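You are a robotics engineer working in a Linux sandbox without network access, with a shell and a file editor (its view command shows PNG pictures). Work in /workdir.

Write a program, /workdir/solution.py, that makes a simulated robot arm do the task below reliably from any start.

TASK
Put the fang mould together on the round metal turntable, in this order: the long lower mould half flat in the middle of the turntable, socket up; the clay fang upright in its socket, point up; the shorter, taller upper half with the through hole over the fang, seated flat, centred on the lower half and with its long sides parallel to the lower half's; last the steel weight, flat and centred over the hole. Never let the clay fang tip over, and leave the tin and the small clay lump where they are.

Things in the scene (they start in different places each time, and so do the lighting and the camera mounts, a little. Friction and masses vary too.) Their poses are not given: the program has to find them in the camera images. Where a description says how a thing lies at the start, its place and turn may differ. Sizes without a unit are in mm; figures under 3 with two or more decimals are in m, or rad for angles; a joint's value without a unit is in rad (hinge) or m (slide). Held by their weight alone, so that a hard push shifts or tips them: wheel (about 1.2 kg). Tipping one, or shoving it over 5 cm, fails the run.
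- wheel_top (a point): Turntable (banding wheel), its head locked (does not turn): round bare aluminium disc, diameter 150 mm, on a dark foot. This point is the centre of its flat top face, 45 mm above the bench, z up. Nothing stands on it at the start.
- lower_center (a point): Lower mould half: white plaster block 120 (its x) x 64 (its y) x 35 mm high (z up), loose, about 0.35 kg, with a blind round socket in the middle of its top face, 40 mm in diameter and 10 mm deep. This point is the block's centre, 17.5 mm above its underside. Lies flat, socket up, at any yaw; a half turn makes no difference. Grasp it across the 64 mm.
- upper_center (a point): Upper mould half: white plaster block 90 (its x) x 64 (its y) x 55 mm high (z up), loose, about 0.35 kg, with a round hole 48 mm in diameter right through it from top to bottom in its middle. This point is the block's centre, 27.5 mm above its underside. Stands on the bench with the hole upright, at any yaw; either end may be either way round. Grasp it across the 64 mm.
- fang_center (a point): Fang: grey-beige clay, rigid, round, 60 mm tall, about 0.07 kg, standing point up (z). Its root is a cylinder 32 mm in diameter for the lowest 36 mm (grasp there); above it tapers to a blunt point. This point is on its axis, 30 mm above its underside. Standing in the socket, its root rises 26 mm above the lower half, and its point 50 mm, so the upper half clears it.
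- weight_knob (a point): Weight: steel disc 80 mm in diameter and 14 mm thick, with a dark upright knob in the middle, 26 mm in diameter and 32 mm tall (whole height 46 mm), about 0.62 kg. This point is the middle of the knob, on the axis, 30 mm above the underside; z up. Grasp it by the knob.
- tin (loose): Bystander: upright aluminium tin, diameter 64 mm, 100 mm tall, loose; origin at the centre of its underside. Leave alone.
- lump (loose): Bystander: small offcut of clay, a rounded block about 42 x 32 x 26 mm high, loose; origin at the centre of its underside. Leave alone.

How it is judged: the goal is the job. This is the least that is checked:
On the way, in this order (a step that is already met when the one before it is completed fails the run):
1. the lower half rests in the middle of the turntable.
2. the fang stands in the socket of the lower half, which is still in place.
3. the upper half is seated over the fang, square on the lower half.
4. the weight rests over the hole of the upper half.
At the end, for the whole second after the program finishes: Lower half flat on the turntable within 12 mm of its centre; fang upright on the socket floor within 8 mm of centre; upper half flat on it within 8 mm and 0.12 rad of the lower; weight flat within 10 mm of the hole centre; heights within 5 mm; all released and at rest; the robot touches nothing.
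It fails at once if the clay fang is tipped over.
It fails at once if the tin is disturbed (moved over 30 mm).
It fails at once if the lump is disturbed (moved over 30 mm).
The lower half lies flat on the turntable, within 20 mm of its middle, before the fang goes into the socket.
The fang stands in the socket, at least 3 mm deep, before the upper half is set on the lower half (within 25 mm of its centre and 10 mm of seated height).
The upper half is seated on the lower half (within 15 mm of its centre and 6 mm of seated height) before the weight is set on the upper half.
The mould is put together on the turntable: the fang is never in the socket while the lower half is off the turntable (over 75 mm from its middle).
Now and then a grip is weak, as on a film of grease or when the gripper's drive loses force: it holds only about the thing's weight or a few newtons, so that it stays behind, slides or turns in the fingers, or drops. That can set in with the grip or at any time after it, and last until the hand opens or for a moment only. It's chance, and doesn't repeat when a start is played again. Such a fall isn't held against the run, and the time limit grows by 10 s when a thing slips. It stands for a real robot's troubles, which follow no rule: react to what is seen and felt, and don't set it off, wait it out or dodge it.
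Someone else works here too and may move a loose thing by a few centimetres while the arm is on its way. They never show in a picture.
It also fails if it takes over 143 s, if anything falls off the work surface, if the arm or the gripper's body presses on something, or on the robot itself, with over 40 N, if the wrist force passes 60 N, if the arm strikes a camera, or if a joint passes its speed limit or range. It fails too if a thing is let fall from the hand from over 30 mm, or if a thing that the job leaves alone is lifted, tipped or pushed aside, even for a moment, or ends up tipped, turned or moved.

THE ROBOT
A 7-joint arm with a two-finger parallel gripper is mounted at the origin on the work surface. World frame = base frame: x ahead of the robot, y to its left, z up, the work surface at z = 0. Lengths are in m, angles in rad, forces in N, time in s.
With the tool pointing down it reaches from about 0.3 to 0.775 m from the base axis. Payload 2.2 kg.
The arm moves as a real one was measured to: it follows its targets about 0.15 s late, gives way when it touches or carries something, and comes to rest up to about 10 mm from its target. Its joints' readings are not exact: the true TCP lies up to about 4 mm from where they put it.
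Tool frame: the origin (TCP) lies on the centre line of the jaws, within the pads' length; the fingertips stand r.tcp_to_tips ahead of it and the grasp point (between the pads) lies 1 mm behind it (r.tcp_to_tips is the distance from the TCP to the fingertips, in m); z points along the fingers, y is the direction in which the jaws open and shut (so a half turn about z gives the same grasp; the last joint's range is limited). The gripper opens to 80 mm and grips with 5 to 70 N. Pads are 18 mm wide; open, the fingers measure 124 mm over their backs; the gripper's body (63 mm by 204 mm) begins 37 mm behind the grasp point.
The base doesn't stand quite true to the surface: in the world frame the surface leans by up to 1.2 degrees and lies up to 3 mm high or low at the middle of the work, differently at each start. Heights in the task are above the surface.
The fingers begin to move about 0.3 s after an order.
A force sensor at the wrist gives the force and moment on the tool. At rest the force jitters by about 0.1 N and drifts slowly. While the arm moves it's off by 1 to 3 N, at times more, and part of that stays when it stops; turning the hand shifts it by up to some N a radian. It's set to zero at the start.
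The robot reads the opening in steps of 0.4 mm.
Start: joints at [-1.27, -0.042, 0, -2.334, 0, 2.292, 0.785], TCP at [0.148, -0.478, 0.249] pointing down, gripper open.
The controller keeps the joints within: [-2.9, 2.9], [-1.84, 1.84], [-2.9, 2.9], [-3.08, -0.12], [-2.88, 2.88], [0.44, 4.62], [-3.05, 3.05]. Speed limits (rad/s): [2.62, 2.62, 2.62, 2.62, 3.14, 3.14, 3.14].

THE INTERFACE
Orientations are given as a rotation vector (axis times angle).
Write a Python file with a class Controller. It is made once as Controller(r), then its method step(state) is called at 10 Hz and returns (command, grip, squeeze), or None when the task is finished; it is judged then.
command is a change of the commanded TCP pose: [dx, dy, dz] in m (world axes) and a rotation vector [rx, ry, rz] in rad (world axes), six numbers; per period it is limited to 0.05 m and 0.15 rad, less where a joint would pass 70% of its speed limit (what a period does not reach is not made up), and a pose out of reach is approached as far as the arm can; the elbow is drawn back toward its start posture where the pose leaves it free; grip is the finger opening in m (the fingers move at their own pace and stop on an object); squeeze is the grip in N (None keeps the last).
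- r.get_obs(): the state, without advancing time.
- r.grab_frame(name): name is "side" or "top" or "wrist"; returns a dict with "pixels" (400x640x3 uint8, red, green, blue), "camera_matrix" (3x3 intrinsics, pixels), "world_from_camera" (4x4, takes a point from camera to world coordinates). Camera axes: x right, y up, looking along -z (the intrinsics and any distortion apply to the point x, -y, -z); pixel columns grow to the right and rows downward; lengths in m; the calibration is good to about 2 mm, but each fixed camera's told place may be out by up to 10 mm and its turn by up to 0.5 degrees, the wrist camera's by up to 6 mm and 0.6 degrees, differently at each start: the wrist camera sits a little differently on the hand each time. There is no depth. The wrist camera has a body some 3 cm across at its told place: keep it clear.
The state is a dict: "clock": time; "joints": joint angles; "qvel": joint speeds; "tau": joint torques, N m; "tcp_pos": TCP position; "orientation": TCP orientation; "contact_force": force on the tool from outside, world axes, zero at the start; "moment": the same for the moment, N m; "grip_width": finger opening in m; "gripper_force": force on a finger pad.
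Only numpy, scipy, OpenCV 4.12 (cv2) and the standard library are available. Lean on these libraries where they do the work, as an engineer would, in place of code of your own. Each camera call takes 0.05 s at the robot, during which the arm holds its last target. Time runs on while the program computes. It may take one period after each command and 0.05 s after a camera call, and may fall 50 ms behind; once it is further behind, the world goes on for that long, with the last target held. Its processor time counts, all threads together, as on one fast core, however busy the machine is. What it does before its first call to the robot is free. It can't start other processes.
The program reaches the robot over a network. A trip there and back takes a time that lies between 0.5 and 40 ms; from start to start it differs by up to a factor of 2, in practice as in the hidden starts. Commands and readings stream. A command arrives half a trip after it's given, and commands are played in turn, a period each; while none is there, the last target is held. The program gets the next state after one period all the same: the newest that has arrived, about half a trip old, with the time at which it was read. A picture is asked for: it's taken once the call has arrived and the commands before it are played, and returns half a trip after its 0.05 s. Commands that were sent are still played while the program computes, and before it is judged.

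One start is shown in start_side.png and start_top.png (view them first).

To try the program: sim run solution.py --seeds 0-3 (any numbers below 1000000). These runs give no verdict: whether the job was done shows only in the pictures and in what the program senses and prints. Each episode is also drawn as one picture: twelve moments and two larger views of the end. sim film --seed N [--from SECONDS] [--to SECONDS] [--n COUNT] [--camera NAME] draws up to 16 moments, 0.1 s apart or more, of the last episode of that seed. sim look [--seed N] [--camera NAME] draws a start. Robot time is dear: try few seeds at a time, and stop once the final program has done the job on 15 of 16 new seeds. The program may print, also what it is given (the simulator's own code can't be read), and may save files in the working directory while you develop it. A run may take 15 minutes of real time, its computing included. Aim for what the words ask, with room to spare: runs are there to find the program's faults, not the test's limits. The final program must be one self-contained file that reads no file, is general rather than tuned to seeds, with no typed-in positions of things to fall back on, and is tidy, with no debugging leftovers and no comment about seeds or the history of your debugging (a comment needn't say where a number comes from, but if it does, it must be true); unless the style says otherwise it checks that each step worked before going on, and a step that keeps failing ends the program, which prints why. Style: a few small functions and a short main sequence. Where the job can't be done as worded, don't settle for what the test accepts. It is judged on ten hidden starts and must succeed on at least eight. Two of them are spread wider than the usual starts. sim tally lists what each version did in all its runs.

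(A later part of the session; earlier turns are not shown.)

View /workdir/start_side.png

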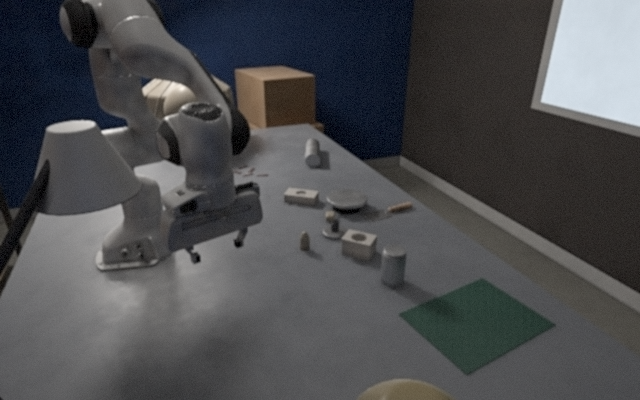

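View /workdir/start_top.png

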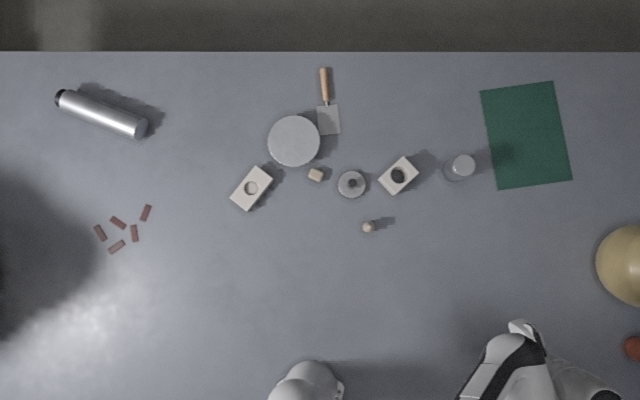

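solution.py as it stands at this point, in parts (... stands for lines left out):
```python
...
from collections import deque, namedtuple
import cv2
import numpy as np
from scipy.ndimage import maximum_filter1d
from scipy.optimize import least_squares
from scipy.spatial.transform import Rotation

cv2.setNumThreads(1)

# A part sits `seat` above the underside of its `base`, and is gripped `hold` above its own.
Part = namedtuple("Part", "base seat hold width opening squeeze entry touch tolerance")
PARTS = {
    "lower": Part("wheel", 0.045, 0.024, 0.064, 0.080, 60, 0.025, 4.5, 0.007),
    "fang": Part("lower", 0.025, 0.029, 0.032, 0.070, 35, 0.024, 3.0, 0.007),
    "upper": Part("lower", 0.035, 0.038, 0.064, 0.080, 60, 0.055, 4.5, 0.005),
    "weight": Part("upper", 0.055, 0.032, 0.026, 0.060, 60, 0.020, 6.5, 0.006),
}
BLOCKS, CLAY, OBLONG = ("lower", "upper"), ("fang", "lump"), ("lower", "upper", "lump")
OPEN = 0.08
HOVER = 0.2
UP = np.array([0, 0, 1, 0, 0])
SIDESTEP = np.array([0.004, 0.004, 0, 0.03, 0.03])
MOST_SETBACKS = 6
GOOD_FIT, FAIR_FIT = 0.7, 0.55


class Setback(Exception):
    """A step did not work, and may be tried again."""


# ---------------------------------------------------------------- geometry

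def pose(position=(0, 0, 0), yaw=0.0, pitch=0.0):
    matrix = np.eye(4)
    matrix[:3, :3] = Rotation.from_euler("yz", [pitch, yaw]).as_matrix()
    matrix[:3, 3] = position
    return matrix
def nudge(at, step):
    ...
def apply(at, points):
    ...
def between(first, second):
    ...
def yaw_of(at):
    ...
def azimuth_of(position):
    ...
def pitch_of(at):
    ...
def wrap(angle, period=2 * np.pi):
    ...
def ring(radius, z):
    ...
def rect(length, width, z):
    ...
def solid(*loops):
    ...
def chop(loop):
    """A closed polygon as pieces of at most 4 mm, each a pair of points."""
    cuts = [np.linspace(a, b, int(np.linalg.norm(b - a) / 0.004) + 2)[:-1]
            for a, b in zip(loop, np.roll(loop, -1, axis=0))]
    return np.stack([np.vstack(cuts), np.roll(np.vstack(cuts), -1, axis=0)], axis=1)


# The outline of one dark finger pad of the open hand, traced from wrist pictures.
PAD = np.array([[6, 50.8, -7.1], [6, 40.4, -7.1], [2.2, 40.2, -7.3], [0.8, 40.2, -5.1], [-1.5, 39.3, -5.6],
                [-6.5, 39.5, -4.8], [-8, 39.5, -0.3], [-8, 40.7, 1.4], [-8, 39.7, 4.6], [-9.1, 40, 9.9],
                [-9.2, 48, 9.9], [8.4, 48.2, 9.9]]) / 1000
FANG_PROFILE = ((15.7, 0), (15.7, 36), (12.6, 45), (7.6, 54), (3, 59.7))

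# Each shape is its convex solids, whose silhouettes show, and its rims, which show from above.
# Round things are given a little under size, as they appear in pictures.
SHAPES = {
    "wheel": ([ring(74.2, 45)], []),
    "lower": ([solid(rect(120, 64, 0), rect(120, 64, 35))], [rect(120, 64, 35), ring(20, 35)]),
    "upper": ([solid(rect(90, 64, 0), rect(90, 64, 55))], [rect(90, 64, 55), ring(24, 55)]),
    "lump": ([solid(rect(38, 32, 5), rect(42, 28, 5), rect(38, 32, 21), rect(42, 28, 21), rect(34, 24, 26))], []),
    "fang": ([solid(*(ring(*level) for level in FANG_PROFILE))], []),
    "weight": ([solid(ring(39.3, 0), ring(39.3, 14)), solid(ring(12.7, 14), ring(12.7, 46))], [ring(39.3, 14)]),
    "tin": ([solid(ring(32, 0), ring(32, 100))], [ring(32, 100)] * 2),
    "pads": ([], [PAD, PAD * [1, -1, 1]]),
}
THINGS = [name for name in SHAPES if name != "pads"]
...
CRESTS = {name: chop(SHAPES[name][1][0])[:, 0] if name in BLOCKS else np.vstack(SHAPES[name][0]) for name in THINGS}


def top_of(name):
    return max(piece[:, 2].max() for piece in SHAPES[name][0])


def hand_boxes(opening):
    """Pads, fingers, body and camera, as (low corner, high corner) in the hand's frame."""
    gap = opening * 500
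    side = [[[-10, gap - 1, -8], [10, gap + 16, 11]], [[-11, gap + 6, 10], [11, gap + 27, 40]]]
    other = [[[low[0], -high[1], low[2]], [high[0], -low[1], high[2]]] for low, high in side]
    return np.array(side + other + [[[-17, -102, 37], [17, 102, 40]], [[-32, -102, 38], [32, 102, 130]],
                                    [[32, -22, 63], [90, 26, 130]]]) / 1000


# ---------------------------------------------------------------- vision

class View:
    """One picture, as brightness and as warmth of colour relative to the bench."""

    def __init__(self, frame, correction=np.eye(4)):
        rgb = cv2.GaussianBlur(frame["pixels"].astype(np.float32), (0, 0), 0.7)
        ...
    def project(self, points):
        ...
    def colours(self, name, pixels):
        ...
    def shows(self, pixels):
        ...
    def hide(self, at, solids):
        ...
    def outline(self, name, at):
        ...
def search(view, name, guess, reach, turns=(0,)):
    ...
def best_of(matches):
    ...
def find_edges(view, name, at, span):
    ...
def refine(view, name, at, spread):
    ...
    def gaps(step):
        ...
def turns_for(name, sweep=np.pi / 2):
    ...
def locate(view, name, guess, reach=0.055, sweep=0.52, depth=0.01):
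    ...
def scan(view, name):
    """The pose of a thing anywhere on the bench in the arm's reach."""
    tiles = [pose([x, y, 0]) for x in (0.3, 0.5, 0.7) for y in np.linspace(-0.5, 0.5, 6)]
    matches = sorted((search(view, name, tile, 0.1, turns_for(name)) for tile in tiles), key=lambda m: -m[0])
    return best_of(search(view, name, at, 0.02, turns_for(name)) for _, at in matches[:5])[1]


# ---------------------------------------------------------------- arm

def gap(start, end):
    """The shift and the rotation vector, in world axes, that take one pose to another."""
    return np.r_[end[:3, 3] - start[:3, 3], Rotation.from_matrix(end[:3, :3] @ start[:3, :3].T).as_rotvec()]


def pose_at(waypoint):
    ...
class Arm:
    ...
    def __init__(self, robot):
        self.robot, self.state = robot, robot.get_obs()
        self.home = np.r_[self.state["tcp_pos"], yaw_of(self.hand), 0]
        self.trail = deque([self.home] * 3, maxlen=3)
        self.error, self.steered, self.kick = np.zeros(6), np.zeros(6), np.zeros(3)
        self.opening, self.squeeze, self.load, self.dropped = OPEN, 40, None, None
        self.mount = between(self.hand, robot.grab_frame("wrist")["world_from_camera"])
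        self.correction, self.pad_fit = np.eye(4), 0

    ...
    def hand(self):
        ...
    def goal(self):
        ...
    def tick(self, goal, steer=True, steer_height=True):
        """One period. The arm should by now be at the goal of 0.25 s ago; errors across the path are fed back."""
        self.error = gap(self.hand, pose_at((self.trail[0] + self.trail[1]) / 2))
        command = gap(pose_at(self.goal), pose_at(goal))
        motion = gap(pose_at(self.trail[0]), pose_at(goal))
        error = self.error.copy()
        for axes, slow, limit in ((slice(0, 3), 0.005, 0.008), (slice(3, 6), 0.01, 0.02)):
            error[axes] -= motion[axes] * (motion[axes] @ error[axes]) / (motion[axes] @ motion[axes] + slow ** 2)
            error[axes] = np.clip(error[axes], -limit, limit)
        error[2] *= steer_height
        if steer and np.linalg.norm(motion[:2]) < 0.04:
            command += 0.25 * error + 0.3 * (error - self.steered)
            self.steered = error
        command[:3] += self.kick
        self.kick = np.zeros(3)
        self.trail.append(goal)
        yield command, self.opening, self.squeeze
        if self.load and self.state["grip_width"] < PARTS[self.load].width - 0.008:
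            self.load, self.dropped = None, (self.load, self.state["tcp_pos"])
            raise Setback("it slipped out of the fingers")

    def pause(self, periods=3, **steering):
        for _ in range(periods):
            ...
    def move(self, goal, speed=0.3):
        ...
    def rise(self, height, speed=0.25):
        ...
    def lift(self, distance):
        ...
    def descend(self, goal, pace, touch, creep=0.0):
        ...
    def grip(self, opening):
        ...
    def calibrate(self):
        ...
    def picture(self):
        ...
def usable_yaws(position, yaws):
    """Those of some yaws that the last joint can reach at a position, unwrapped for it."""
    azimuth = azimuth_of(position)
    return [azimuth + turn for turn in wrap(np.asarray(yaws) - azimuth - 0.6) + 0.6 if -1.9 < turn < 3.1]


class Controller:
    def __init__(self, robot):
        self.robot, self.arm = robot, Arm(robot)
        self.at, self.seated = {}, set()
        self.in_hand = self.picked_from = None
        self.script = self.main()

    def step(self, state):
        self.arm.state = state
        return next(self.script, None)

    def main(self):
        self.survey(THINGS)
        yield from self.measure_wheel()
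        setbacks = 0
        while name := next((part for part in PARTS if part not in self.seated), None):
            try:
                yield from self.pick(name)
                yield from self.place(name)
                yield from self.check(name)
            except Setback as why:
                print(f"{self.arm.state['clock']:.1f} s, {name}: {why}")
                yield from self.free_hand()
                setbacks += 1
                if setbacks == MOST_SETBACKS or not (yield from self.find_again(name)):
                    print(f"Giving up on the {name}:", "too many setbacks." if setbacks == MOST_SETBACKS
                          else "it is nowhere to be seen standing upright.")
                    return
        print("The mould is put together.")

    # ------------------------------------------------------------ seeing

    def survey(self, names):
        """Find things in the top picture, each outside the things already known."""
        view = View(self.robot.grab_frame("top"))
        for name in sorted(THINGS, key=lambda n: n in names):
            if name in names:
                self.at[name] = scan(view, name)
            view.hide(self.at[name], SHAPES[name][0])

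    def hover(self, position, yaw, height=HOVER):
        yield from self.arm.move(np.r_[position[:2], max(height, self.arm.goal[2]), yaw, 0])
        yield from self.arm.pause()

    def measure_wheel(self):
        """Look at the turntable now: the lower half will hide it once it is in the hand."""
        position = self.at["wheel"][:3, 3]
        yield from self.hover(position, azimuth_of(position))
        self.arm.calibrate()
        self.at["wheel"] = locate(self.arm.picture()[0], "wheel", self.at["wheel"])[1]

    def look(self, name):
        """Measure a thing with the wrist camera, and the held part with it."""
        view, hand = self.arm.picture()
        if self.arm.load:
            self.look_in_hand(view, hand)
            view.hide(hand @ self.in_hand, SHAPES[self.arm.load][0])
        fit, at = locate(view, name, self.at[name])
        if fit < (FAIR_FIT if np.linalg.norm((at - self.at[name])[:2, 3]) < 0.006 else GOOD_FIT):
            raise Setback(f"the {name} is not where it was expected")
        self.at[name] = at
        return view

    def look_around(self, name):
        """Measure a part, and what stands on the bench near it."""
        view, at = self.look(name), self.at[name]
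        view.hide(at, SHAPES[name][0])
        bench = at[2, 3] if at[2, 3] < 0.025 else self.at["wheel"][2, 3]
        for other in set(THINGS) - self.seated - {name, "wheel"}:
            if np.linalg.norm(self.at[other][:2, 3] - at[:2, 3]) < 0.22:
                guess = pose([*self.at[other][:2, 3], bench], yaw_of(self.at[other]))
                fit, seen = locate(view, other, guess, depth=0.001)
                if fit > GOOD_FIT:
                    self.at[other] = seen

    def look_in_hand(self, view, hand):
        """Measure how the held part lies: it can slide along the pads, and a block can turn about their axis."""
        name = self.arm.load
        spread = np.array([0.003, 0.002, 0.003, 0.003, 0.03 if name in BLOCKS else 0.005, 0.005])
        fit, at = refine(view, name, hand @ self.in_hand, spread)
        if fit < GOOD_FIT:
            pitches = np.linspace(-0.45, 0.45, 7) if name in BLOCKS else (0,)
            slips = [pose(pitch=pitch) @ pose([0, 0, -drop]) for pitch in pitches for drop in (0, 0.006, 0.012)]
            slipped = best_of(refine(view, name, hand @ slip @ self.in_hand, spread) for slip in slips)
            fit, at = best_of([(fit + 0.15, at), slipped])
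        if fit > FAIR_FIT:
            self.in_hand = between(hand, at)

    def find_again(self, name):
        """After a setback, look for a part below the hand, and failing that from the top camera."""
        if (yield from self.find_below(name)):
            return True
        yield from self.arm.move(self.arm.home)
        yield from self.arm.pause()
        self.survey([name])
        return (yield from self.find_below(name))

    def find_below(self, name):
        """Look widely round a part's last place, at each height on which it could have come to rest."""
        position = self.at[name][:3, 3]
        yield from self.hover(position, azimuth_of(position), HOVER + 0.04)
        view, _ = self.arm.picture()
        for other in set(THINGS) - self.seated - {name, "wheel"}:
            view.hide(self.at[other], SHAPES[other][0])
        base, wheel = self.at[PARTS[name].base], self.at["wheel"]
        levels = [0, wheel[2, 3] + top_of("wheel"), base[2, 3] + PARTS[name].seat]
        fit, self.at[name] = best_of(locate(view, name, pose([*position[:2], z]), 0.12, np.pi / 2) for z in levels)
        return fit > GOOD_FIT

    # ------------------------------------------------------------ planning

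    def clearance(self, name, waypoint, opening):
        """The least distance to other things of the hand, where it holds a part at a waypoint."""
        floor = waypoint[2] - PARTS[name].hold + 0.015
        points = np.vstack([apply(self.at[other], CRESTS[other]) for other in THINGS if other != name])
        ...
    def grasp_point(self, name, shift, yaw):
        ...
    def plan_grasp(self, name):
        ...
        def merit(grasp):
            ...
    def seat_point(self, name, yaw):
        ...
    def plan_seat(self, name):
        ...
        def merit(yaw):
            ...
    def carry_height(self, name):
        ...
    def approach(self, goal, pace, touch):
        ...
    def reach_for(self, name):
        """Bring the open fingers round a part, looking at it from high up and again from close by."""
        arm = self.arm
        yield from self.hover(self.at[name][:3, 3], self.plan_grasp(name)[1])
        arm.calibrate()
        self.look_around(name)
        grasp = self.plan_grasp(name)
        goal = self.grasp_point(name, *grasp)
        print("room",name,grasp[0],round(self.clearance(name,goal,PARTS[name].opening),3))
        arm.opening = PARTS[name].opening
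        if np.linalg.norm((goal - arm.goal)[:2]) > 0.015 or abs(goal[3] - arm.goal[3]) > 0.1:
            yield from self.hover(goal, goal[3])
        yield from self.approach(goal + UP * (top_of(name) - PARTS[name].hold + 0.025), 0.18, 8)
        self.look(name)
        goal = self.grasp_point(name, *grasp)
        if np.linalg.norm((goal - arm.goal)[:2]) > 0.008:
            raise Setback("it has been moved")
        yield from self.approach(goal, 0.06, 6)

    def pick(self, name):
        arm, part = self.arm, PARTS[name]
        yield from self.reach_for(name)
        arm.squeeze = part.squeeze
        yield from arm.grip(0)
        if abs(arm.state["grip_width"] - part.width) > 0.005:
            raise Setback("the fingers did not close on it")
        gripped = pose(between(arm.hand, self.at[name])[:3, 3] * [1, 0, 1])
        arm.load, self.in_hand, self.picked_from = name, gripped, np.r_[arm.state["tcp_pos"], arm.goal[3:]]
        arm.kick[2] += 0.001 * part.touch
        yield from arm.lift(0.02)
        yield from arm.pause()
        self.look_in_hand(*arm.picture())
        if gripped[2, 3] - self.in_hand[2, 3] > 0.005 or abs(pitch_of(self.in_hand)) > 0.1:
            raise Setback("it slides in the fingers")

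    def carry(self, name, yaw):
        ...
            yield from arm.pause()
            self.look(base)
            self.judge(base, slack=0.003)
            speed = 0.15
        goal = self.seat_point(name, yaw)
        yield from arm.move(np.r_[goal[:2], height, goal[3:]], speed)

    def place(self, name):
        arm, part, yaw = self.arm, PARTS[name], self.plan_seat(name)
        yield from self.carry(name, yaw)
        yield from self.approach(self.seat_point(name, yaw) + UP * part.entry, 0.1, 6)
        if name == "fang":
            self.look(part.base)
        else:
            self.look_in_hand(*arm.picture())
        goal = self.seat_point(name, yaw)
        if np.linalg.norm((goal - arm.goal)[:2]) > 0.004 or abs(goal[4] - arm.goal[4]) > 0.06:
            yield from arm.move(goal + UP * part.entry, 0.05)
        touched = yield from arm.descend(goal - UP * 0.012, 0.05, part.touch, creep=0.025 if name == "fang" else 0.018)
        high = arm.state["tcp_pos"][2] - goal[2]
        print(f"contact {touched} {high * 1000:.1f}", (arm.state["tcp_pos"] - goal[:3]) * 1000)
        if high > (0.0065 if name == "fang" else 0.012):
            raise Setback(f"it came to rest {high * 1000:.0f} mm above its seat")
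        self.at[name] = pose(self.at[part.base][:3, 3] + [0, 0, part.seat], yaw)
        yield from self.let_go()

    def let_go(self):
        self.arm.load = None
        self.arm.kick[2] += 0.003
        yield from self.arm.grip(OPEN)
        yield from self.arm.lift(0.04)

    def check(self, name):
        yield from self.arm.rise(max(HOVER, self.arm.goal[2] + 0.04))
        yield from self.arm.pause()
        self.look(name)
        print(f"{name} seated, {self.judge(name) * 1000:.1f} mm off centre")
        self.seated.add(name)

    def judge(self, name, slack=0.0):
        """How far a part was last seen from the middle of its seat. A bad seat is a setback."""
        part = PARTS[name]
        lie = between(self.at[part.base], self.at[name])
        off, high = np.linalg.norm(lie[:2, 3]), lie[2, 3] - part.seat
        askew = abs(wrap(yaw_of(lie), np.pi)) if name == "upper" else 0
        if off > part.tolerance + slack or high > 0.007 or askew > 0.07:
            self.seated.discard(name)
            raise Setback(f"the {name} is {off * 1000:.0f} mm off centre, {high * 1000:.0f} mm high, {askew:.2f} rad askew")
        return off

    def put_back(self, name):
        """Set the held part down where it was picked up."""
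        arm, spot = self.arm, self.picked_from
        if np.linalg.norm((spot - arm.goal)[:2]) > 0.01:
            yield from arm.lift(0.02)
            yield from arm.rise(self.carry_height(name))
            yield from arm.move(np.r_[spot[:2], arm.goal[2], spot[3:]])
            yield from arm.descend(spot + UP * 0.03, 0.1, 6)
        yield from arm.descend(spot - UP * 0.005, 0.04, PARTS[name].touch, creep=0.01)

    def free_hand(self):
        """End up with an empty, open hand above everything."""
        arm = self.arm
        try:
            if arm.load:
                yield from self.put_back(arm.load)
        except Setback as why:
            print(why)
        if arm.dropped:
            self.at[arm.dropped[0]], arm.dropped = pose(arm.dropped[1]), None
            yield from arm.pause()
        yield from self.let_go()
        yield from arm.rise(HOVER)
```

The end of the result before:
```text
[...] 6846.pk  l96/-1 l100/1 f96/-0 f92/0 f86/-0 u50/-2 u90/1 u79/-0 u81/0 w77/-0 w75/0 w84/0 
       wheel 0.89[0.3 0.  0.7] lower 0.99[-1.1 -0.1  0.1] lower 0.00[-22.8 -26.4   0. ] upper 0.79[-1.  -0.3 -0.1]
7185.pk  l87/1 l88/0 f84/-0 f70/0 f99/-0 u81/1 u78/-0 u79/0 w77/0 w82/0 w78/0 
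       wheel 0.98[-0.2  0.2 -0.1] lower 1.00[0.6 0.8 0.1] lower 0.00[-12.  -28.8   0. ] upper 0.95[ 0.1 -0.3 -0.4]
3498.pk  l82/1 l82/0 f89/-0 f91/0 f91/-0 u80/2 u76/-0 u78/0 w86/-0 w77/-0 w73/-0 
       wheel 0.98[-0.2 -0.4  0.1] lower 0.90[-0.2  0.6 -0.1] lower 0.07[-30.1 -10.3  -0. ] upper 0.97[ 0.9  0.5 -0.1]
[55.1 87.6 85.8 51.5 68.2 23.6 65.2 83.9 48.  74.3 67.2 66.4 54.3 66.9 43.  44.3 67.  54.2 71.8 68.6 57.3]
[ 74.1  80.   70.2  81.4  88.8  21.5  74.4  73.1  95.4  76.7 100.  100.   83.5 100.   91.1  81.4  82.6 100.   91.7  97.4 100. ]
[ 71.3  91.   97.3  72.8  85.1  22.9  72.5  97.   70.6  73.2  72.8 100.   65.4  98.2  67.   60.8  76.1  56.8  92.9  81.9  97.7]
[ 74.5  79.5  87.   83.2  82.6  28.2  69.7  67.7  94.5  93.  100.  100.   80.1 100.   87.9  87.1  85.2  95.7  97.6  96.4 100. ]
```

```bash
cd /workdir; python3 - <<'E'
s=open('solution.py').read()
def rep(a,b):
    global s
    assert a in s,a
    s=s.replace(a,b)
def span(a,b,new):
    global s
    i=s.index(a);j=s.index(b,i) if b else len(s)
    s=s[:i]+new+s[j:]
span('# A part sits','# ---------------------------------------------------------------- geometry','''# A part's underside sits `seat` above that of its `base`, within `tolerance` of the middle. It is gripped `hold`
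# above its underside, across `width`, with `squeeze` (N), by fingers that come down at `opening`. It is checked
# a last time `entry` above its seat, and has landed when the upward force on the hand grows by `touch` (N).
Part = namedtuple("Part", "base seat tolerance hold width squeeze opening entry touch")
PARTS = {
    "lower": Part("wheel", 0.045, 0.006, 0.024, 0.064, 60, 0.080, 0.025, 4.5),
    "fang": Part("lower", 0.025, 0.007, 0.029, 0.032, 35, 0.070, 0.024, 3.0),
    "upper": Part("lower", 0.035, 0.005, 0.038, 0.064, 60, 0.080, 0.055, 4.5),
    "weight": Part("upper", 0.055, 0.006, 0.032, 0.026, 60, 0.060, 0.020, 6.5),
}
BLOCKS, CLAY, OBLONG = ("lower", "upper"), ("fang", "lump"), ("lower", "upper", "lump")
OPEN = 0.08
HOVER = 0.2
UP = np.array([0, 0, 1, 0, 0])
SIDESTEP = np.array([0.004, 0.004, 0, 0.03, 0.03])  # the most correction per period of a descent
GOOD_FIT, FAIR_FIT = 0.7, 0.55  # shares of an outline that lie on edges in the picture
MOST_SETBACKS = 6


class Setback(Exception):
    """A step did not work, and may be tried again."""


class Lost(Setback):
    """A thing has to be searched for, near a position."""

    def __init__(self, why, name, position):
        super().__init__(why)
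        self.name, self.position = name, position


''')
rep('solid(rect(38, 32, 5), rect(42, 28, 5), rect(38, 32, 21), rect(42, 28, 21), rect(34, 24, 26))','solid(*(rect(*level) for level in LUMP_PROFILE))')
rep('(3, 59.7))\n','(3, 59.7))\nLUMP_PROFILE = ((32, 22, 1), (32, 30, 6), (40, 22, 6), (32, 30, 20), (40, 22, 20), (32, 22, 25))\n')
rep('''# Round things are given a little under size, as they appear in pictures.
''','''# Sizes are in mm. Rounded things are given a little under size, as they appear in pictures.
''')
span('def hand_boxes','# ---------------------------------------------------------------- vision','''def hand_boxes(opening):
    """Boxes round the hand, as (low corner, high corner): pads and fingers, palm, body, camera."""
    half = opening * 500
    left = [[[-10, half - 1, -8], [10, half + 16, 11]], [[-11, half + 6, 10], [11, half + 27, 40]]]
    right = [[[low[0], -high[1], low[2]], [high[0], -low[1], high[2]]] for low, high in left]
    rest = [[[-17, -102, 37], [17, 102, 40]], [[-32, -102, 38], [32, 102, 130]], [[32, -22, 63], [90, 26, 130]]]
    return np.array(left + right + rest) / 1000


''')
span('def scan(','# ---------------------------------------------------------------- arm','''def believable(fit, at, expected):
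    """A fair fit will do close to where a thing was expected; elsewhere it has to be good."""
    return fit > (FAIR_FIT if np.linalg.norm((at - expected)[:2, 3]) < 0.01 else GOOD_FIT)


def scan(view, name):
    """The pose of a thing anywhere on the bench in the arm's reach."""
    tiles = [pose([x, y, 0]) for x in (0.3, 0.5, 0.7) for y in np.linspace(-0.5, 0.5, 6)]
    matches = sorted((search(view, name, tile, 0.1, turns_for(name)) for tile in tiles), key=lambda m: -m[0])
    return best_of(search(view, name, at, 0.02, turns_for(name)) for _, at in matches[:5])[1]


''')
rep('''        if self.load and self.state["grip_width"] < PARTS[self.load].width - 0.008:
            self.load, self.dropped = None, (self.load, self.state["tcp_pos"])
            raise Setback("it slipped out of the fingers")
''','''        if self.load and self.state["grip_width"] < PARTS[self.load].width - 0.008:
            name, self.load = self.load, None
            raise Lost("it slipped out of the fingers", name, self.state["tcp_pos"])
        if self.load and command[2] > 0.002 and not command[:2] @ command[:2] > 1 and False:
            pass
'''.split('        if self.load and command')[0])
rep('self.opening, self.squeeze, self.load, self.dropped = OPEN, 40, None, None','self.opening, self.squeeze, self.load = OPEN, 40, None')
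span('    def main(self):','    # ------------------------------------------------------------ seeing','''    def main(self):
        self.survey(THINGS)
        if not (yield from self.measure_wheel()):
            print("Giving up: the turntable cannot be found.")
            return
        for _ in range(MOST_SETBACKS):
            try:
                yield from self.assemble()
                print("The mould is put together.")
                return
            except Setback as why:
                print(f"Setback at {self.arm.state['clock']:.1f} s: {why}")
                if not (yield from self.recover(why)):
                    return
        print("Giving up: too many setbacks.")

    def assemble(self):
        for name in PARTS:
            if name not in self.seated:
                if self.fault(name):
                    yield from self.pick(name)
                    yield from self.place(name)
                yield from self.check(name)

''')
span('    def measure_wheel','    def look_in_hand','''    def measure_wheel(self):
        """Look at the turntable before the lower half hides it. This also shows the top camera's offset."""
        rough = self.at["wheel"]
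        yield from self.hover(rough[:3, 3], azimuth_of(rough[:3, 3]))
        self.arm.calibrate()
        fit, wheel = locate(self.arm.picture()[0], "wheel", rough)
        offset = pose([*(wheel - rough)[:2, 3], 0])
        self.at = {name: offset @ at for name, at in self.at.items()} | {"wheel": wheel}
        return fit > GOOD_FIT

    def look(self, name):
        """Measure a thing, and the held part, with the wrist camera. Returns the view with both masked out."""
        view, hand = self.arm.picture()
        if self.arm.load:
            self.look_in_hand(view, hand)
            view.hide(hand @ self.in_hand, SHAPES[self.arm.load][0])
        fit, at = locate(view, name, self.at[name])
        if not believable(fit, at, self.at[name]):
            raise Lost(f"the {name} is not where it was expected", name, self.at[name][:3, 3])
        self.at[name] = at
        view.hide(at, SHAPES[name][0])
        return view

    def refresh(self, view, name, level):
        """Update the place of a thing that stands at a known level, if enough of it shows."""
        guess = pose([*self.at[name][:2, 3], level], yaw_of(self.at[name]))
        fit, at = locate(view, name, guess, depth=0.001)
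        if believable(fit, at, guess):
            self.at[name] = at

    def on_bench(self, besides):
        return [name for name in THINGS if name not in self.seated | {besides, "wheel"}]

    def look_around(self, name):
        """Measure a part, and what stands on the bench near it."""
        view, at = self.look(name), self.at[name]
        for other in self.on_bench(name):
            if np.linalg.norm((self.at[other] - at)[:2, 3]) < 0.22:
                self.refresh(view, other, at[2, 3] if at[2, 3] < 0.025 else self.at["wheel"][2, 3])

''')
span('    def find_again','    # ------------------------------------------------------------ planning','''    def find_near(self, name, position):
        """Look widely round a position, at each level on which a part could have come to rest."""
        yield from self.hover(position, azimuth_of(position), HOVER + 0.04)
        view, _ = self.arm.picture()
        for other in self.on_bench(name):
            view.hide(self.at[other], SHAPES[other][0])
        levels = [0, self.at["wheel"][2, 3] + top_of("wheel"), self.at[PARTS[name].base][2, 3] + PARTS[name].seat]
        fit, self.at[name] = best_of(locate(view, name, pose([*position[:2], z]), 0.12, np.pi / 2) for z in levels)
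        return fit > GOOD_FIT

''')
rep('''        print("room",name,grasp[0],round(self.clearance(name,goal,PARTS[name].opening),3))
''','')
rep('raise Setback("it has been moved")','raise Setback(f"the {name} has been moved")')
rep('"the fingers did not close on it"','f"the fingers did not close on the {name}"')
rep('Lost("it slipped out of the fingers"','Lost(f"the {name} slipped out of the fingers"')
span('        if gripped[2, 3] - self.in_hand','    def place(self','''        slid = gripped[2, 3] - self.in_hand[2, 3] > 0.005 or abs(pitch_of(self.in_hand)) > 0.1
        if slid or arm.state["gripper_force"] < part.squeeze / 2:
            raise Setback(f"the grip on the {name} is weak")

    def carry(self, name, yaw):
        """Take the held part over its seat. Stop short to check the base, unless the part would hide it."""
        arm, base, height = self.arm, PARTS[name].base, self.carry_height(name)
        yield from arm.rise(height)
        speed = 0.22 if name == "fang" else 0.3
        if base in PARTS and self.in_hand[0, 3] < 0.012:
            short = (0.025 if name == "fang" else 0.045) * np.array([np.cos(yaw), np.sin(yaw)])
            yield from arm.move(np.r_[self.seat_point(name, yaw)[:2] - short, height, yaw, 0], speed)
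            yield from arm.pause()
            self.look(base)
            self.insist_on(base, slack=0.003)
            speed = 0.15
        goal = self.seat_point(name, yaw)
        yield from arm.move(np.r_[goal[:2], height, goal[3:]], speed)

''')
span('        touched = yield from arm.descend',None,'''        yield from arm.descend(goal - UP * 0.012, 0.05, part.touch, creep=0.025 if name == "fang" else 0.018)
        high = arm.state["tcp_pos"][2] - goal[2]
        if high > (0.0065 if name == "fang" else 0.012):
            raise Setback(f"the {name} came to rest {high * 1000:.0f} mm above its seat")
        self.at[name] = pose(self.at[part.base][:3, 3] + [0, 0, part.seat], yaw)
        yield from self.let_go(part.opening)

    def let_go(self, opening):
        arm = self.arm
        arm.load = None
        arm.kick[2] += 0.003
        yield from arm.grip(opening)
        yield from arm.lift(0.04)
        yield from arm.rise(max(HOVER, arm.goal[2] + 0.04))
        arm.opening = OPEN

    def check(self, name):
        """See, with the hand clear of it, that a part and its base are seated."""
        base = PARTS[name].base
        yield from self.arm.pause()
        self.refresh(self.look(name), base, self.at[base][2, 3])
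        if base in PARTS:
            self.insist_on(base, slack=0.003)
        self.insist_on(name)
        self.seated.add(name)
        print(f"The {name} is seated, {np.linalg.norm((self.at[name] - self.at[base])[:2, 3]) * 1000:.1f} mm off centre.")

    def fault(self, name, slack=0.0):
        """What is wrong with how a part was last seen on its base, or None."""
        part = PARTS[name]
        lie = between(self.at[part.base], self.at[name])
        off, high = np.linalg.norm(lie[:2, 3]), lie[2, 3] - part.seat
        askew = abs(wrap(yaw_of(lie), np.pi)) if name == "upper" else 0
        if off > part.tolerance + slack or high > 0.007 or askew > 0.07:
            return f"the {name} is {off * 1000:.0f} mm off centre, {high * 1000:.0f} mm high, {askew:.2f} rad askew"
        return None

    def insist_on(self, name, slack=0.0):
        if fault := self.fault(name, slack):
            self.seated.discard(name)
            raise Setback(fault)

    # ------------------------------------------------------------ recovery

    def put_back(self, name):
        """Set the held part down where it was picked up."""
        arm, spot = self.arm, self.picked_from
        if np.linalg.norm((spot - arm.goal)[:2]) > 0.01:
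            yield from arm.lift(0.02)
            yield from arm.rise(self.carry_height(name))
            yield from arm.move(np.r_[spot[:2], arm.goal[2], spot[3:]])
            yield from arm.descend(spot + UP * 0.03, 0.1, 6)
        yield from arm.descend(spot - UP * 0.005, 0.04, PARTS[name].touch, creep=0.01)

    def recover(self, why):
        """Empty the hand, raise it, and find what was lost: first from the wrist, then from the top camera."""
        arm, lost = self.arm, [why] if isinstance(why, Lost) else []
        if arm.load:
            try:
                yield from self.put_back(arm.load)
            except Lost as dropped:
                lost.append(dropped)
        if arm.opening == 0:
            yield from self.let_go(min(OPEN, arm.state["grip_width"] + 0.03))
        yield from arm.rise(HOVER)
        arm.opening = OPEN
        for thing in lost:
            if not (yield from self.find_near(thing.name, thing.position)):
                yield from arm.move(arm.home)
                yield from arm.pause()
                self.survey([thing.name])
                if not (yield from self.find_near(thing.name, self.at[thing.name][:3, 3])):
                    print(f"Giving up: the {thing.name} is nowhere to be seen standing upright.")
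                    return False
        return True
''')
open('solution.py','w').write(s)
E
cat solution.py | sed -n '/^# -* arm/,$p'; awk 'length>120{print FILENAME": "FNR}' solution.py
```

```text
# ---------------------------------------------------------------- arm

def gap(start, end):
    """The shift and the rotation vector, in world axes, that take one pose to another."""
    return np.r_[end[:3, 3] - start[:3, 3], Rotation.from_matrix(end[:3, :3] @ start[:3, :3].T).as_rotvec()]


def pose_at(waypoint):
    return pose(waypoint[:3], *waypoint[3:])


class Arm:
    """Motion with feedback against the arm's sag and friction, and the wrist camera on it.

    A waypoint is (x, y, z, yaw, pitch) of the hand; its yaw is not wrapped.
    """

    def __init__(self, robot):
        self.robot, self.state = robot, robot.get_obs()
        self.home = np.r_[self.state["tcp_pos"], yaw_of(self.hand), 0]
        self.trail = deque([self.home] * 3, maxlen=3)
        self.error, self.steered, self.kick = np.zeros(6), np.zeros(6), np.zeros(3)
        self.opening, self.squeeze, self.load = OPEN, 40, None
        self.mount = between(self.hand, robot.grab_frame("wrist")["world_from_camera"])
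        self.correction, self.pad_fit = np.eye(4), 0

    @property
    def hand(self):
        return nudge(np.eye(4), np.r_[self.state["tcp_pos"], self.state["orientation"]]) @ np.diag([1, -1, -1, 1])

    @property
    def goal(self):
        return self.trail[-1].copy()

    def tick(self, goal, steer=True, steer_height=True):
        """One period. The arm should by now be at the goal of 0.25 s ago; errors across the path are fed back."""
        self.error = gap(self.hand, pose_at((self.trail[0] + self.trail[1]) / 2))
        command = gap(pose_at(self.goal), pose_at(goal))
        motion = gap(pose_at(self.trail[0]), pose_at(goal))
        error = self.error.copy()
        for axes, slow, limit in ((slice(0, 3), 0.005, 0.008), (slice(3, 6), 0.01, 0.02)):
            error[axes] -= motion[axes] * (motion[axes] @ error[axes]) / (motion[axes] @ motion[axes] + slow ** 2)
            error[axes] = np.clip(error[axes], -limit, limit)
        error[2] *= steer_height
        if steer and np.linalg.norm(motion[:2]) < 0.04:
            command += 0.25 * error + 0.3 * (error - self.steered)
            self.steered = error
        command[:3] += self.kick
        self.kick = np.zeros(3)
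        self.trail.append(goal)
        yield command, self.opening, self.squeeze
        if self.load and self.state["grip_width"] < PARTS[self.load].width - 0.008:
            name, self.load = self.load, None
            raise Lost(f"the {name} slipped out of the fingers", name, self.state["tcp_pos"])

    def pause(self, periods=3, **steering):
        for _ in range(periods):
            yield from self.tick(self.goal, **steering)

    def move(self, goal, speed=0.3):
        """Go smoothly to a waypoint, on an arc round the base."""
        start, end = (np.r_[np.hypot(*w[:2]), azimuth_of(w), w[2:]] for w in (self.goal, goal))
        way = end - start
        distance = np.linalg.norm(way[:3] * [1, max(start[0], end[0]), 1])
        seconds = max(distance / speed, abs(way[3] - way[1]), abs(way[3]) / 0.85, abs(way[4]) / 0.5)
        for phase in np.linspace(0, np.pi, int(10 * np.hypot(seconds, 1.2 * np.sqrt(seconds))) + 2)[1:]:
            radius, azimuth, *rest = start + way * (1 - np.cos(phase)) / 2
            yield from self.tick(np.r_[radius * np.cos(azimuth), radius * np.sin(azimuth), rest])

    def rise(self, height, speed=0.25):
        if height > self.goal[2]:
            yield from self.move(np.r_[self.goal[:2], height, self.goal[3:]], speed)

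    def lift(self, distance):
        """Leave the end of a descent. Joint friction reverses, which would swing the hand outward."""
        self.kick += np.r_[-0.006 * self.goal[:2] / np.linalg.norm(self.goal[:2]), 0.004]
        yield from self.rise(self.goal[2] + distance, speed=0.1)

    def descend(self, goal, pace, touch, creep=0.0):
        """Go down onto a waypoint without reversing, the last `creep` slowly. True if a touch came first."""
        rest, speed = self.state["contact_force"][2], 0
        for _ in range(100):
            push = self.state["contact_force"][2] - rest
            left = self.goal[2] - self.error[2] - goal[2]
            if push > touch:
                return True
            if left < 0.0005 or self.goal[2] < goal[2] - 0.025:
                break
            off_line = np.linalg.norm(self.error[:2]) > max(0.0015, 0.1 * (left - creep))
            speed = min(speed + 0.04, pace, 0.018 + 4 * max(left - creep, 0)) * (0.5 if off_line else 1)
            step = np.clip(goal - self.goal, -SIDESTEP, SIDESTEP)
            step[2] = -min(speed / 10, left)
            yield from self.tick(self.goal + step, steer=push < 3, steer_height=False)
        yield from self.pause(steer_height=False)
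        return False

    def grip(self, opening):
        """Order an opening and wait for the fingers to stop."""
        self.opening = opening
        for count in range(30):
            before = self.state["grip_width"]
            yield from self.tick(self.goal, steer=False)
            if count >= 5 and abs(self.state["grip_width"] - before) < 0.0005:
                return

    def calibrate(self):
        """Find how the wrist camera really sits, from where it sees the pads of the open hand."""
        view = View(self.robot.grab_frame("wrist"))
        view.camera = self.mount
        starts = [search(view, "pads", pose([0, 0, z]), 0.012)[1] for z in np.linspace(-0.006, 0.006, 5)]
        fit, at = best_of(refine(view, "pads", s, np.array([0.01, 0.01, 0.01, 0.002, 0.002, 0.01])) for s in starts)
        if fit > self.pad_fit:
            self.pad_fit, self.correction = fit, between(at @ self.mount, self.mount)

    def picture(self):
        """A wrist picture with the hand masked out, and the hand's pose when it was taken."""
        frame = self.robot.grab_frame("wrist")
        view, hand = View(frame, self.correction), frame["world_from_camera"] @ np.linalg.inv(self.mount)
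        boxes = hand_boxes(self.state["grip_width"])[:5]
        view.hide(hand, [np.array(np.meshgrid(*box.T)).reshape(3, -1).T for box in boxes])
        return view, hand


# ---------------------------------------------------------------- job

def usable_yaws(position, yaws):
    """Those of some yaws that the last joint can reach at a position, unwrapped for it."""
    azimuth = azimuth_of(position)
    return [azimuth + turn for turn in wrap(np.asarray(yaws) - azimuth - 0.6) + 0.6 if -1.9 < turn < 3.1]


class Controller:
    def __init__(self, robot):
        self.robot, self.arm = robot, Arm(robot)
        self.at, self.seated = {}, set()
        self.in_hand = self.picked_from = None
        self.script = self.main()

    def step(self, state):
        self.arm.state = state
        return next(self.script, None)

    def main(self):
        self.survey(THINGS)
        if not (yield from self.measure_wheel()):
            print("Giving up: the turntable cannot be found.")
            return
        for _ in range(MOST_SETBACKS):
            try:
                yield from self.assemble()
                print("The mould is put together.")
                return
            except Setback as why:
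                print(f"Setback at {self.arm.state['clock']:.1f} s: {why}")
                if not (yield from self.recover(why)):
                    return
        print("Giving up: too many setbacks.")

    def assemble(self):
        for name in PARTS:
            if name not in self.seated:
                if self.fault(name):
                    yield from self.pick(name)
                    yield from self.place(name)
                yield from self.check(name)

    # ------------------------------------------------------------ seeing

    def survey(self, names):
        """Find things in the top picture, each outside the things already known."""
        view = View(self.robot.grab_frame("top"))
        for name in sorted(THINGS, key=lambda n: n in names):
            if name in names:
                self.at[name] = scan(view, name)
            view.hide(self.at[name], SHAPES[name][0])

    def hover(self, position, yaw, height=HOVER):
        yield from self.arm.move(np.r_[position[:2], max(height, self.arm.goal[2]), yaw, 0])
        yield from self.arm.pause()

    def measure_wheel(self):
        """Look at the turntable before the lower half hides it. This also shows the top camera's offset."""
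        rough = self.at["wheel"]
        yield from self.hover(rough[:3, 3], azimuth_of(rough[:3, 3]))
        self.arm.calibrate()
        fit, wheel = locate(self.arm.picture()[0], "wheel", rough)
        offset = pose([*(wheel - rough)[:2, 3], 0])
        self.at = {name: offset @ at for name, at in self.at.items()} | {"wheel": wheel}
        return fit > GOOD_FIT

    def look(self, name):
        """Measure a thing, and the held part, with the wrist camera. Returns the view with both masked out."""
        view, hand = self.arm.picture()
        if self.arm.load:
            self.look_in_hand(view, hand)
            view.hide(hand @ self.in_hand, SHAPES[self.arm.load][0])
        fit, at = locate(view, name, self.at[name])
        if not believable(fit, at, self.at[name]):
            raise Lost(f"the {name} is not where it was expected", name, self.at[name][:3, 3])
        self.at[name] = at
        view.hide(at, SHAPES[name][0])
        return view

    def refresh(self, view, name, level):
        """Update the place of a thing that stands at a known level, if enough of it shows."""
        guess = pose([*self.at[name][:2, 3], level], yaw_of(self.at[name]))
        fit, at = locate(view, name, guess, depth=0.001)
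        if believable(fit, at, guess):
            self.at[name] = at

    def on_bench(self, besides):
        return [name for name in THINGS if name not in self.seated | {besides, "wheel"}]

    def look_around(self, name):
        """Measure a part, and what stands on the bench near it."""
        view, at = self.look(name), self.at[name]
        for other in self.on_bench(name):
            if np.linalg.norm((self.at[other] - at)[:2, 3]) < 0.22:
                self.refresh(view, other, at[2, 3] if at[2, 3] < 0.025 else self.at["wheel"][2, 3])

    def look_in_hand(self, view, hand):
        """Measure how the held part lies: it can slide along the pads, and a block can turn about their axis."""
        name = self.arm.load
        spread = np.array([0.003, 0.002, 0.003, 0.003, 0.03 if name in BLOCKS else 0.005, 0.005])
        fit, at = refine(view, name, hand @ self.in_hand, spread)
        if fit < GOOD_FIT:
            pitches = np.linspace(-0.45, 0.45, 7) if name in BLOCKS else (0,)
            slips = [pose(pitch=pitch) @ pose([0, 0, -drop]) for pitch in pitches for drop in (0, 0.006, 0.012)]
            slipped = best_of(refine(view, name, hand @ slip @ self.in_hand, spread) for slip in slips)
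            fit, at = best_of([(fit + 0.15, at), slipped])
        if fit > FAIR_FIT:
            self.in_hand = between(hand, at)

    def find_near(self, name, position):
        """Look widely round a position, at each level on which a part could have come to rest."""
        yield from self.hover(position, azimuth_of(position), HOVER + 0.04)
        view, _ = self.arm.picture()
        for other in self.on_bench(name):
            view.hide(self.at[other], SHAPES[other][0])
        levels = [0, self.at["wheel"][2, 3] + top_of("wheel"), self.at[PARTS[name].base][2, 3] + PARTS[name].seat]
        fit, self.at[name] = best_of(locate(view, name, pose([*position[:2], z]), 0.12, np.pi / 2) for z in levels)
        return fit > GOOD_FIT

    # ------------------------------------------------------------ planning

    def clearance(self, name, waypoint, opening):
        """The least distance to other things of the hand, where it holds a part at a waypoint."""
        floor = waypoint[2] - PARTS[name].hold + 0.015
        points = np.vstack([apply(self.at[other], CRESTS[other]) for other in THINGS if other != name])
        points = apply(np.linalg.inv(pose_at(waypoint)), points[points[:, 2] > floor])[:, None]
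        boxes = hand_boxes(opening)
        boxes[:, 1, 2] = 1
        outside = np.maximum(boxes[:, 0] - points, points - boxes[:, 1])
        return (np.linalg.norm(np.maximum(outside, 0), axis=2) + np.minimum(outside.max(axis=2), 0)).min(initial=1)

    def grasp_point(self, name, shift, yaw):
        at = self.at[name]
        if name in BLOCKS:
            yaw += wrap(yaw_of(at) - yaw, np.pi)
        return np.r_[apply(at, np.r_[shift, PARTS[name].hold]), yaw, 0]

    def plan_grasp(self, name):
        """A roomy grasp, as a shift from the part's middle and the hand's yaw."""
        part, at = PARTS[name], self.at[name]
        azimuth = azimuth_of(at[:3, 3])
        yaws, shifts = azimuth + np.linspace(-1.5, 1.5, 13), [(0, 0)]
        if name in BLOCKS:
            yaws, most = yaw_of(at) + np.array([0, np.pi]), 0.048 if name == "lower" else 0.032
            shifts = [(x, y) for x in np.linspace(-most, most, 9) for y in (-0.004, 0, 0.004)]

        def merit(grasp):
            shift, yaw = grasp
            room = min(self.clearance(name, self.grasp_point(name, shift, yaw), part.opening), 0.012)
            return room - np.abs(shift) @ [0.12, 0.5] - 0.001 * abs(yaw - azimuth) - 0.0005 * abs(yaw - self.arm.goal[3])

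        return max(((shift, yaw) for yaw in usable_yaws(at[:3, 3], yaws) for shift in shifts), key=merit)

    def seat_point(self, name, yaw):
        """The waypoint at which the held part would rest level in its place."""
        base = self.at[PARTS[name].base]
        if name == "upper":
            yaw += wrap(yaw_of(base) - yaw, np.pi)
        pitch = pitch_of(self.in_hand)
        pitch = -pitch if abs(pitch) > 0.04 else 0
        seat = base[:3, 3] + [0, 0, PARTS[name].seat]
        return np.r_[seat - apply(pose(yaw=yaw, pitch=pitch), self.in_hand[:3, 3]), yaw, pitch]

    def plan_seat(self, name):
        """The hand's yaw for setting a part down: roomy, and near the arm's own direction."""
        base = self.at[PARTS[name].base]
        azimuth = azimuth_of(base[:3, 3])
        yaws = azimuth + np.linspace(-1.2, 1.2, 9) if name == "lower" else yaw_of(base) + np.array([0, np.pi])

        def merit(yaw):
            return min(self.clearance(name, self.seat_point(name, yaw), OPEN), 0.02) - 0.002 * abs(yaw - azimuth)

        return max(usable_yaws(base[:3, 3], yaws), key=merit)

    def carry_height(self, name):
        tallest = max(self.at[other][2, 3] + top_of(other) for other in THINGS if other != name)
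        return tallest + 0.035 + PARTS[name].hold

    # ------------------------------------------------------------ steps

    def approach(self, goal, pace, touch):
        if (yield from self.arm.descend(goal, pace, touch)):
            raise Setback("something was touched on the way down")

    def reach_for(self, name):
        """Bring the open fingers round a part, looking at it from high up and again from close by."""
        arm = self.arm
        yield from self.hover(self.at[name][:3, 3], self.plan_grasp(name)[1])
        arm.calibrate()
        self.look_around(name)
        grasp = self.plan_grasp(name)
        goal = self.grasp_point(name, *grasp)
        arm.opening = PARTS[name].opening
        if np.linalg.norm((goal - arm.goal)[:2]) > 0.015 or abs(goal[3] - arm.goal[3]) > 0.1:
            yield from self.hover(goal, goal[3])
        yield from self.approach(goal + UP * (top_of(name) - PARTS[name].hold + 0.025), 0.18, 8)
        self.look(name)
        goal = self.grasp_point(name, *grasp)
        if np.linalg.norm((goal - arm.goal)[:2]) > 0.008:
            raise Setback(f"the {name} has been moved")
        yield from self.approach(goal, 0.06, 6)

    def pick(self, name):
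        arm, part = self.arm, PARTS[name]
        yield from self.reach_for(name)
        arm.squeeze = part.squeeze
        yield from arm.grip(0)
        if abs(arm.state["grip_width"] - part.width) > 0.005:
            raise Setback(f"the fingers did not close on the {name}")
        gripped = pose(between(arm.hand, self.at[name])[:3, 3] * [1, 0, 1])
        arm.load, self.in_hand, self.picked_from = name, gripped, np.r_[arm.state["tcp_pos"], arm.goal[3:]]
        arm.kick[2] += 0.001 * part.touch
        yield from arm.lift(0.02)
        yield from arm.pause()
        self.look_in_hand(*arm.picture())
        slid = gripped[2, 3] - self.in_hand[2, 3] > 0.005 or abs(pitch_of(self.in_hand)) > 0.1
        if slid or arm.state["gripper_force"] < part.squeeze / 2:
            raise Setback(f"the grip on the {name} is weak")

    def carry(self, name, yaw):
        """Take the held part over its seat. Stop short to check the base, unless the part would hide it."""
        arm, base, height = self.arm, PARTS[name].base, self.carry_height(name)
        yield from arm.rise(height)
        speed = 0.22 if name == "fang" else 0.3
        if base in PARTS and self.in_hand[0, 3] < 0.012:
            short = (0.025 if name == "fang" else 0.045) * np.array([np.cos(yaw), np.sin(yaw)])
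            yield from arm.move(np.r_[self.seat_point(name, yaw)[:2] - short, height, yaw, 0], speed)
            yield from arm.pause()
            self.look(base)
            self.insist_on(base, slack=0.003)
            speed = 0.15
        goal = self.seat_point(name, yaw)
        yield from arm.move(np.r_[goal[:2], height, goal[3:]], speed)

    def place(self, name):
        arm, part, yaw = self.arm, PARTS[name], self.plan_seat(name)
        yield from self.carry(name, yaw)
        yield from self.approach(self.seat_point(name, yaw) + UP * part.entry, 0.1, 6)
        if name == "fang":
            self.look(part.base)
        else:
            self.look_in_hand(*arm.picture())
        goal = self.seat_point(name, yaw)
        if np.linalg.norm((goal - arm.goal)[:2]) > 0.004 or abs(goal[4] - arm.goal[4]) > 0.06:
            yield from arm.move(goal + UP * part.entry, 0.05)
        yield from arm.descend(goal - UP * 0.012, 0.05, part.touch, creep=0.025 if name == "fang" else 0.018)
        high = arm.state["tcp_pos"][2] - goal[2]
        if high > (0.0065 if name == "fang" else 0.012):
            raise Setback(f"the {name} came to rest {high * 1000:.0f} mm above its seat")
        self.at[name] = pose(self.at[part.base][:3, 3] + [0, 0, part.seat], yaw)
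        yield from self.let_go(part.opening)

    def let_go(self, opening):
        arm = self.arm
        arm.load = None
        arm.kick[2] += 0.003
        yield from arm.grip(opening)
        yield from arm.lift(0.04)
        yield from arm.rise(max(HOVER, arm.goal[2] + 0.04))
        arm.opening = OPEN

    def check(self, name):
        """See, with the hand clear of it, that a part and its base are seated."""
        base = PARTS[name].base
        yield from self.arm.pause()
        self.refresh(self.look(name), base, self.at[base][2, 3])
        if base in PARTS:
            self.insist_on(base, slack=0.003)
        self.insist_on(name)
        self.seated.add(name)
        print(f"The {name} is seated, {np.linalg.norm((self.at[name] - self.at[base])[:2, 3]) * 1000:.1f} mm off centre.")

    def fault(self, name, slack=0.0):
        """What is wrong with how a part was last seen on its base, or None."""
        part = PARTS[name]
        lie = between(self.at[part.base], self.at[name])
        off, high = np.linalg.norm(lie[:2, 3]), lie[2, 3] - part.seat
        askew = abs(wrap(yaw_of(lie), np.pi)) if name == "upper" else 0
        if off > part.tolerance + slack or high > 0.007 or askew > 0.07:
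            return f"the {name} is {off * 1000:.0f} mm off centre, {high * 1000:.0f} mm high, {askew:.2f} rad askew"
        return None

    def insist_on(self, name, slack=0.0):
        if fault := self.fault(name, slack):
            self.seated.discard(name)
            raise Setback(fault)

    # ------------------------------------------------------------ recovery

    def put_back(self, name):
        """Set the held part down where it was picked up."""
        arm, spot = self.arm, self.picked_from
        if np.linalg.norm((spot - arm.goal)[:2]) > 0.01:
            yield from arm.lift(0.02)
            yield from arm.rise(self.carry_height(name))
            yield from arm.move(np.r_[spot[:2], arm.goal[2], spot[3:]])
            yield from arm.descend(spot + UP * 0.03, 0.1, 6)
        yield from arm.descend(spot - UP * 0.005, 0.04, PARTS[name].touch, creep=0.01)

    def recover(self, why):
        """Empty the hand, raise it, and find what was lost: first from the wrist, then from the top camera."""
        arm, lost = self.arm, [why] if isinstance(why, Lost) else []
        if arm.load:
            try:
                yield from self.put_back(arm.load)
            except Lost as dropped:
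                lost.append(dropped)
        if arm.opening == 0:
            yield from self.let_go(min(OPEN, arm.state["grip_width"] + 0.03))
        yield from arm.rise(HOVER)
        arm.opening = OPEN
        for thing in lost:
            if not (yield from self.find_near(thing.name, thing.position)):
                yield from arm.move(arm.home)
                yield from arm.pause()
                self.survey([thing.name])
                if not (yield from self.find_near(thing.name, self.at[thing.name][:3, 3])):
                    print(f"Giving up: the {thing.name} is nowhere to be seen standing upright.")
                    return False
        return True
solution.py: 548
solution.py: 669
```

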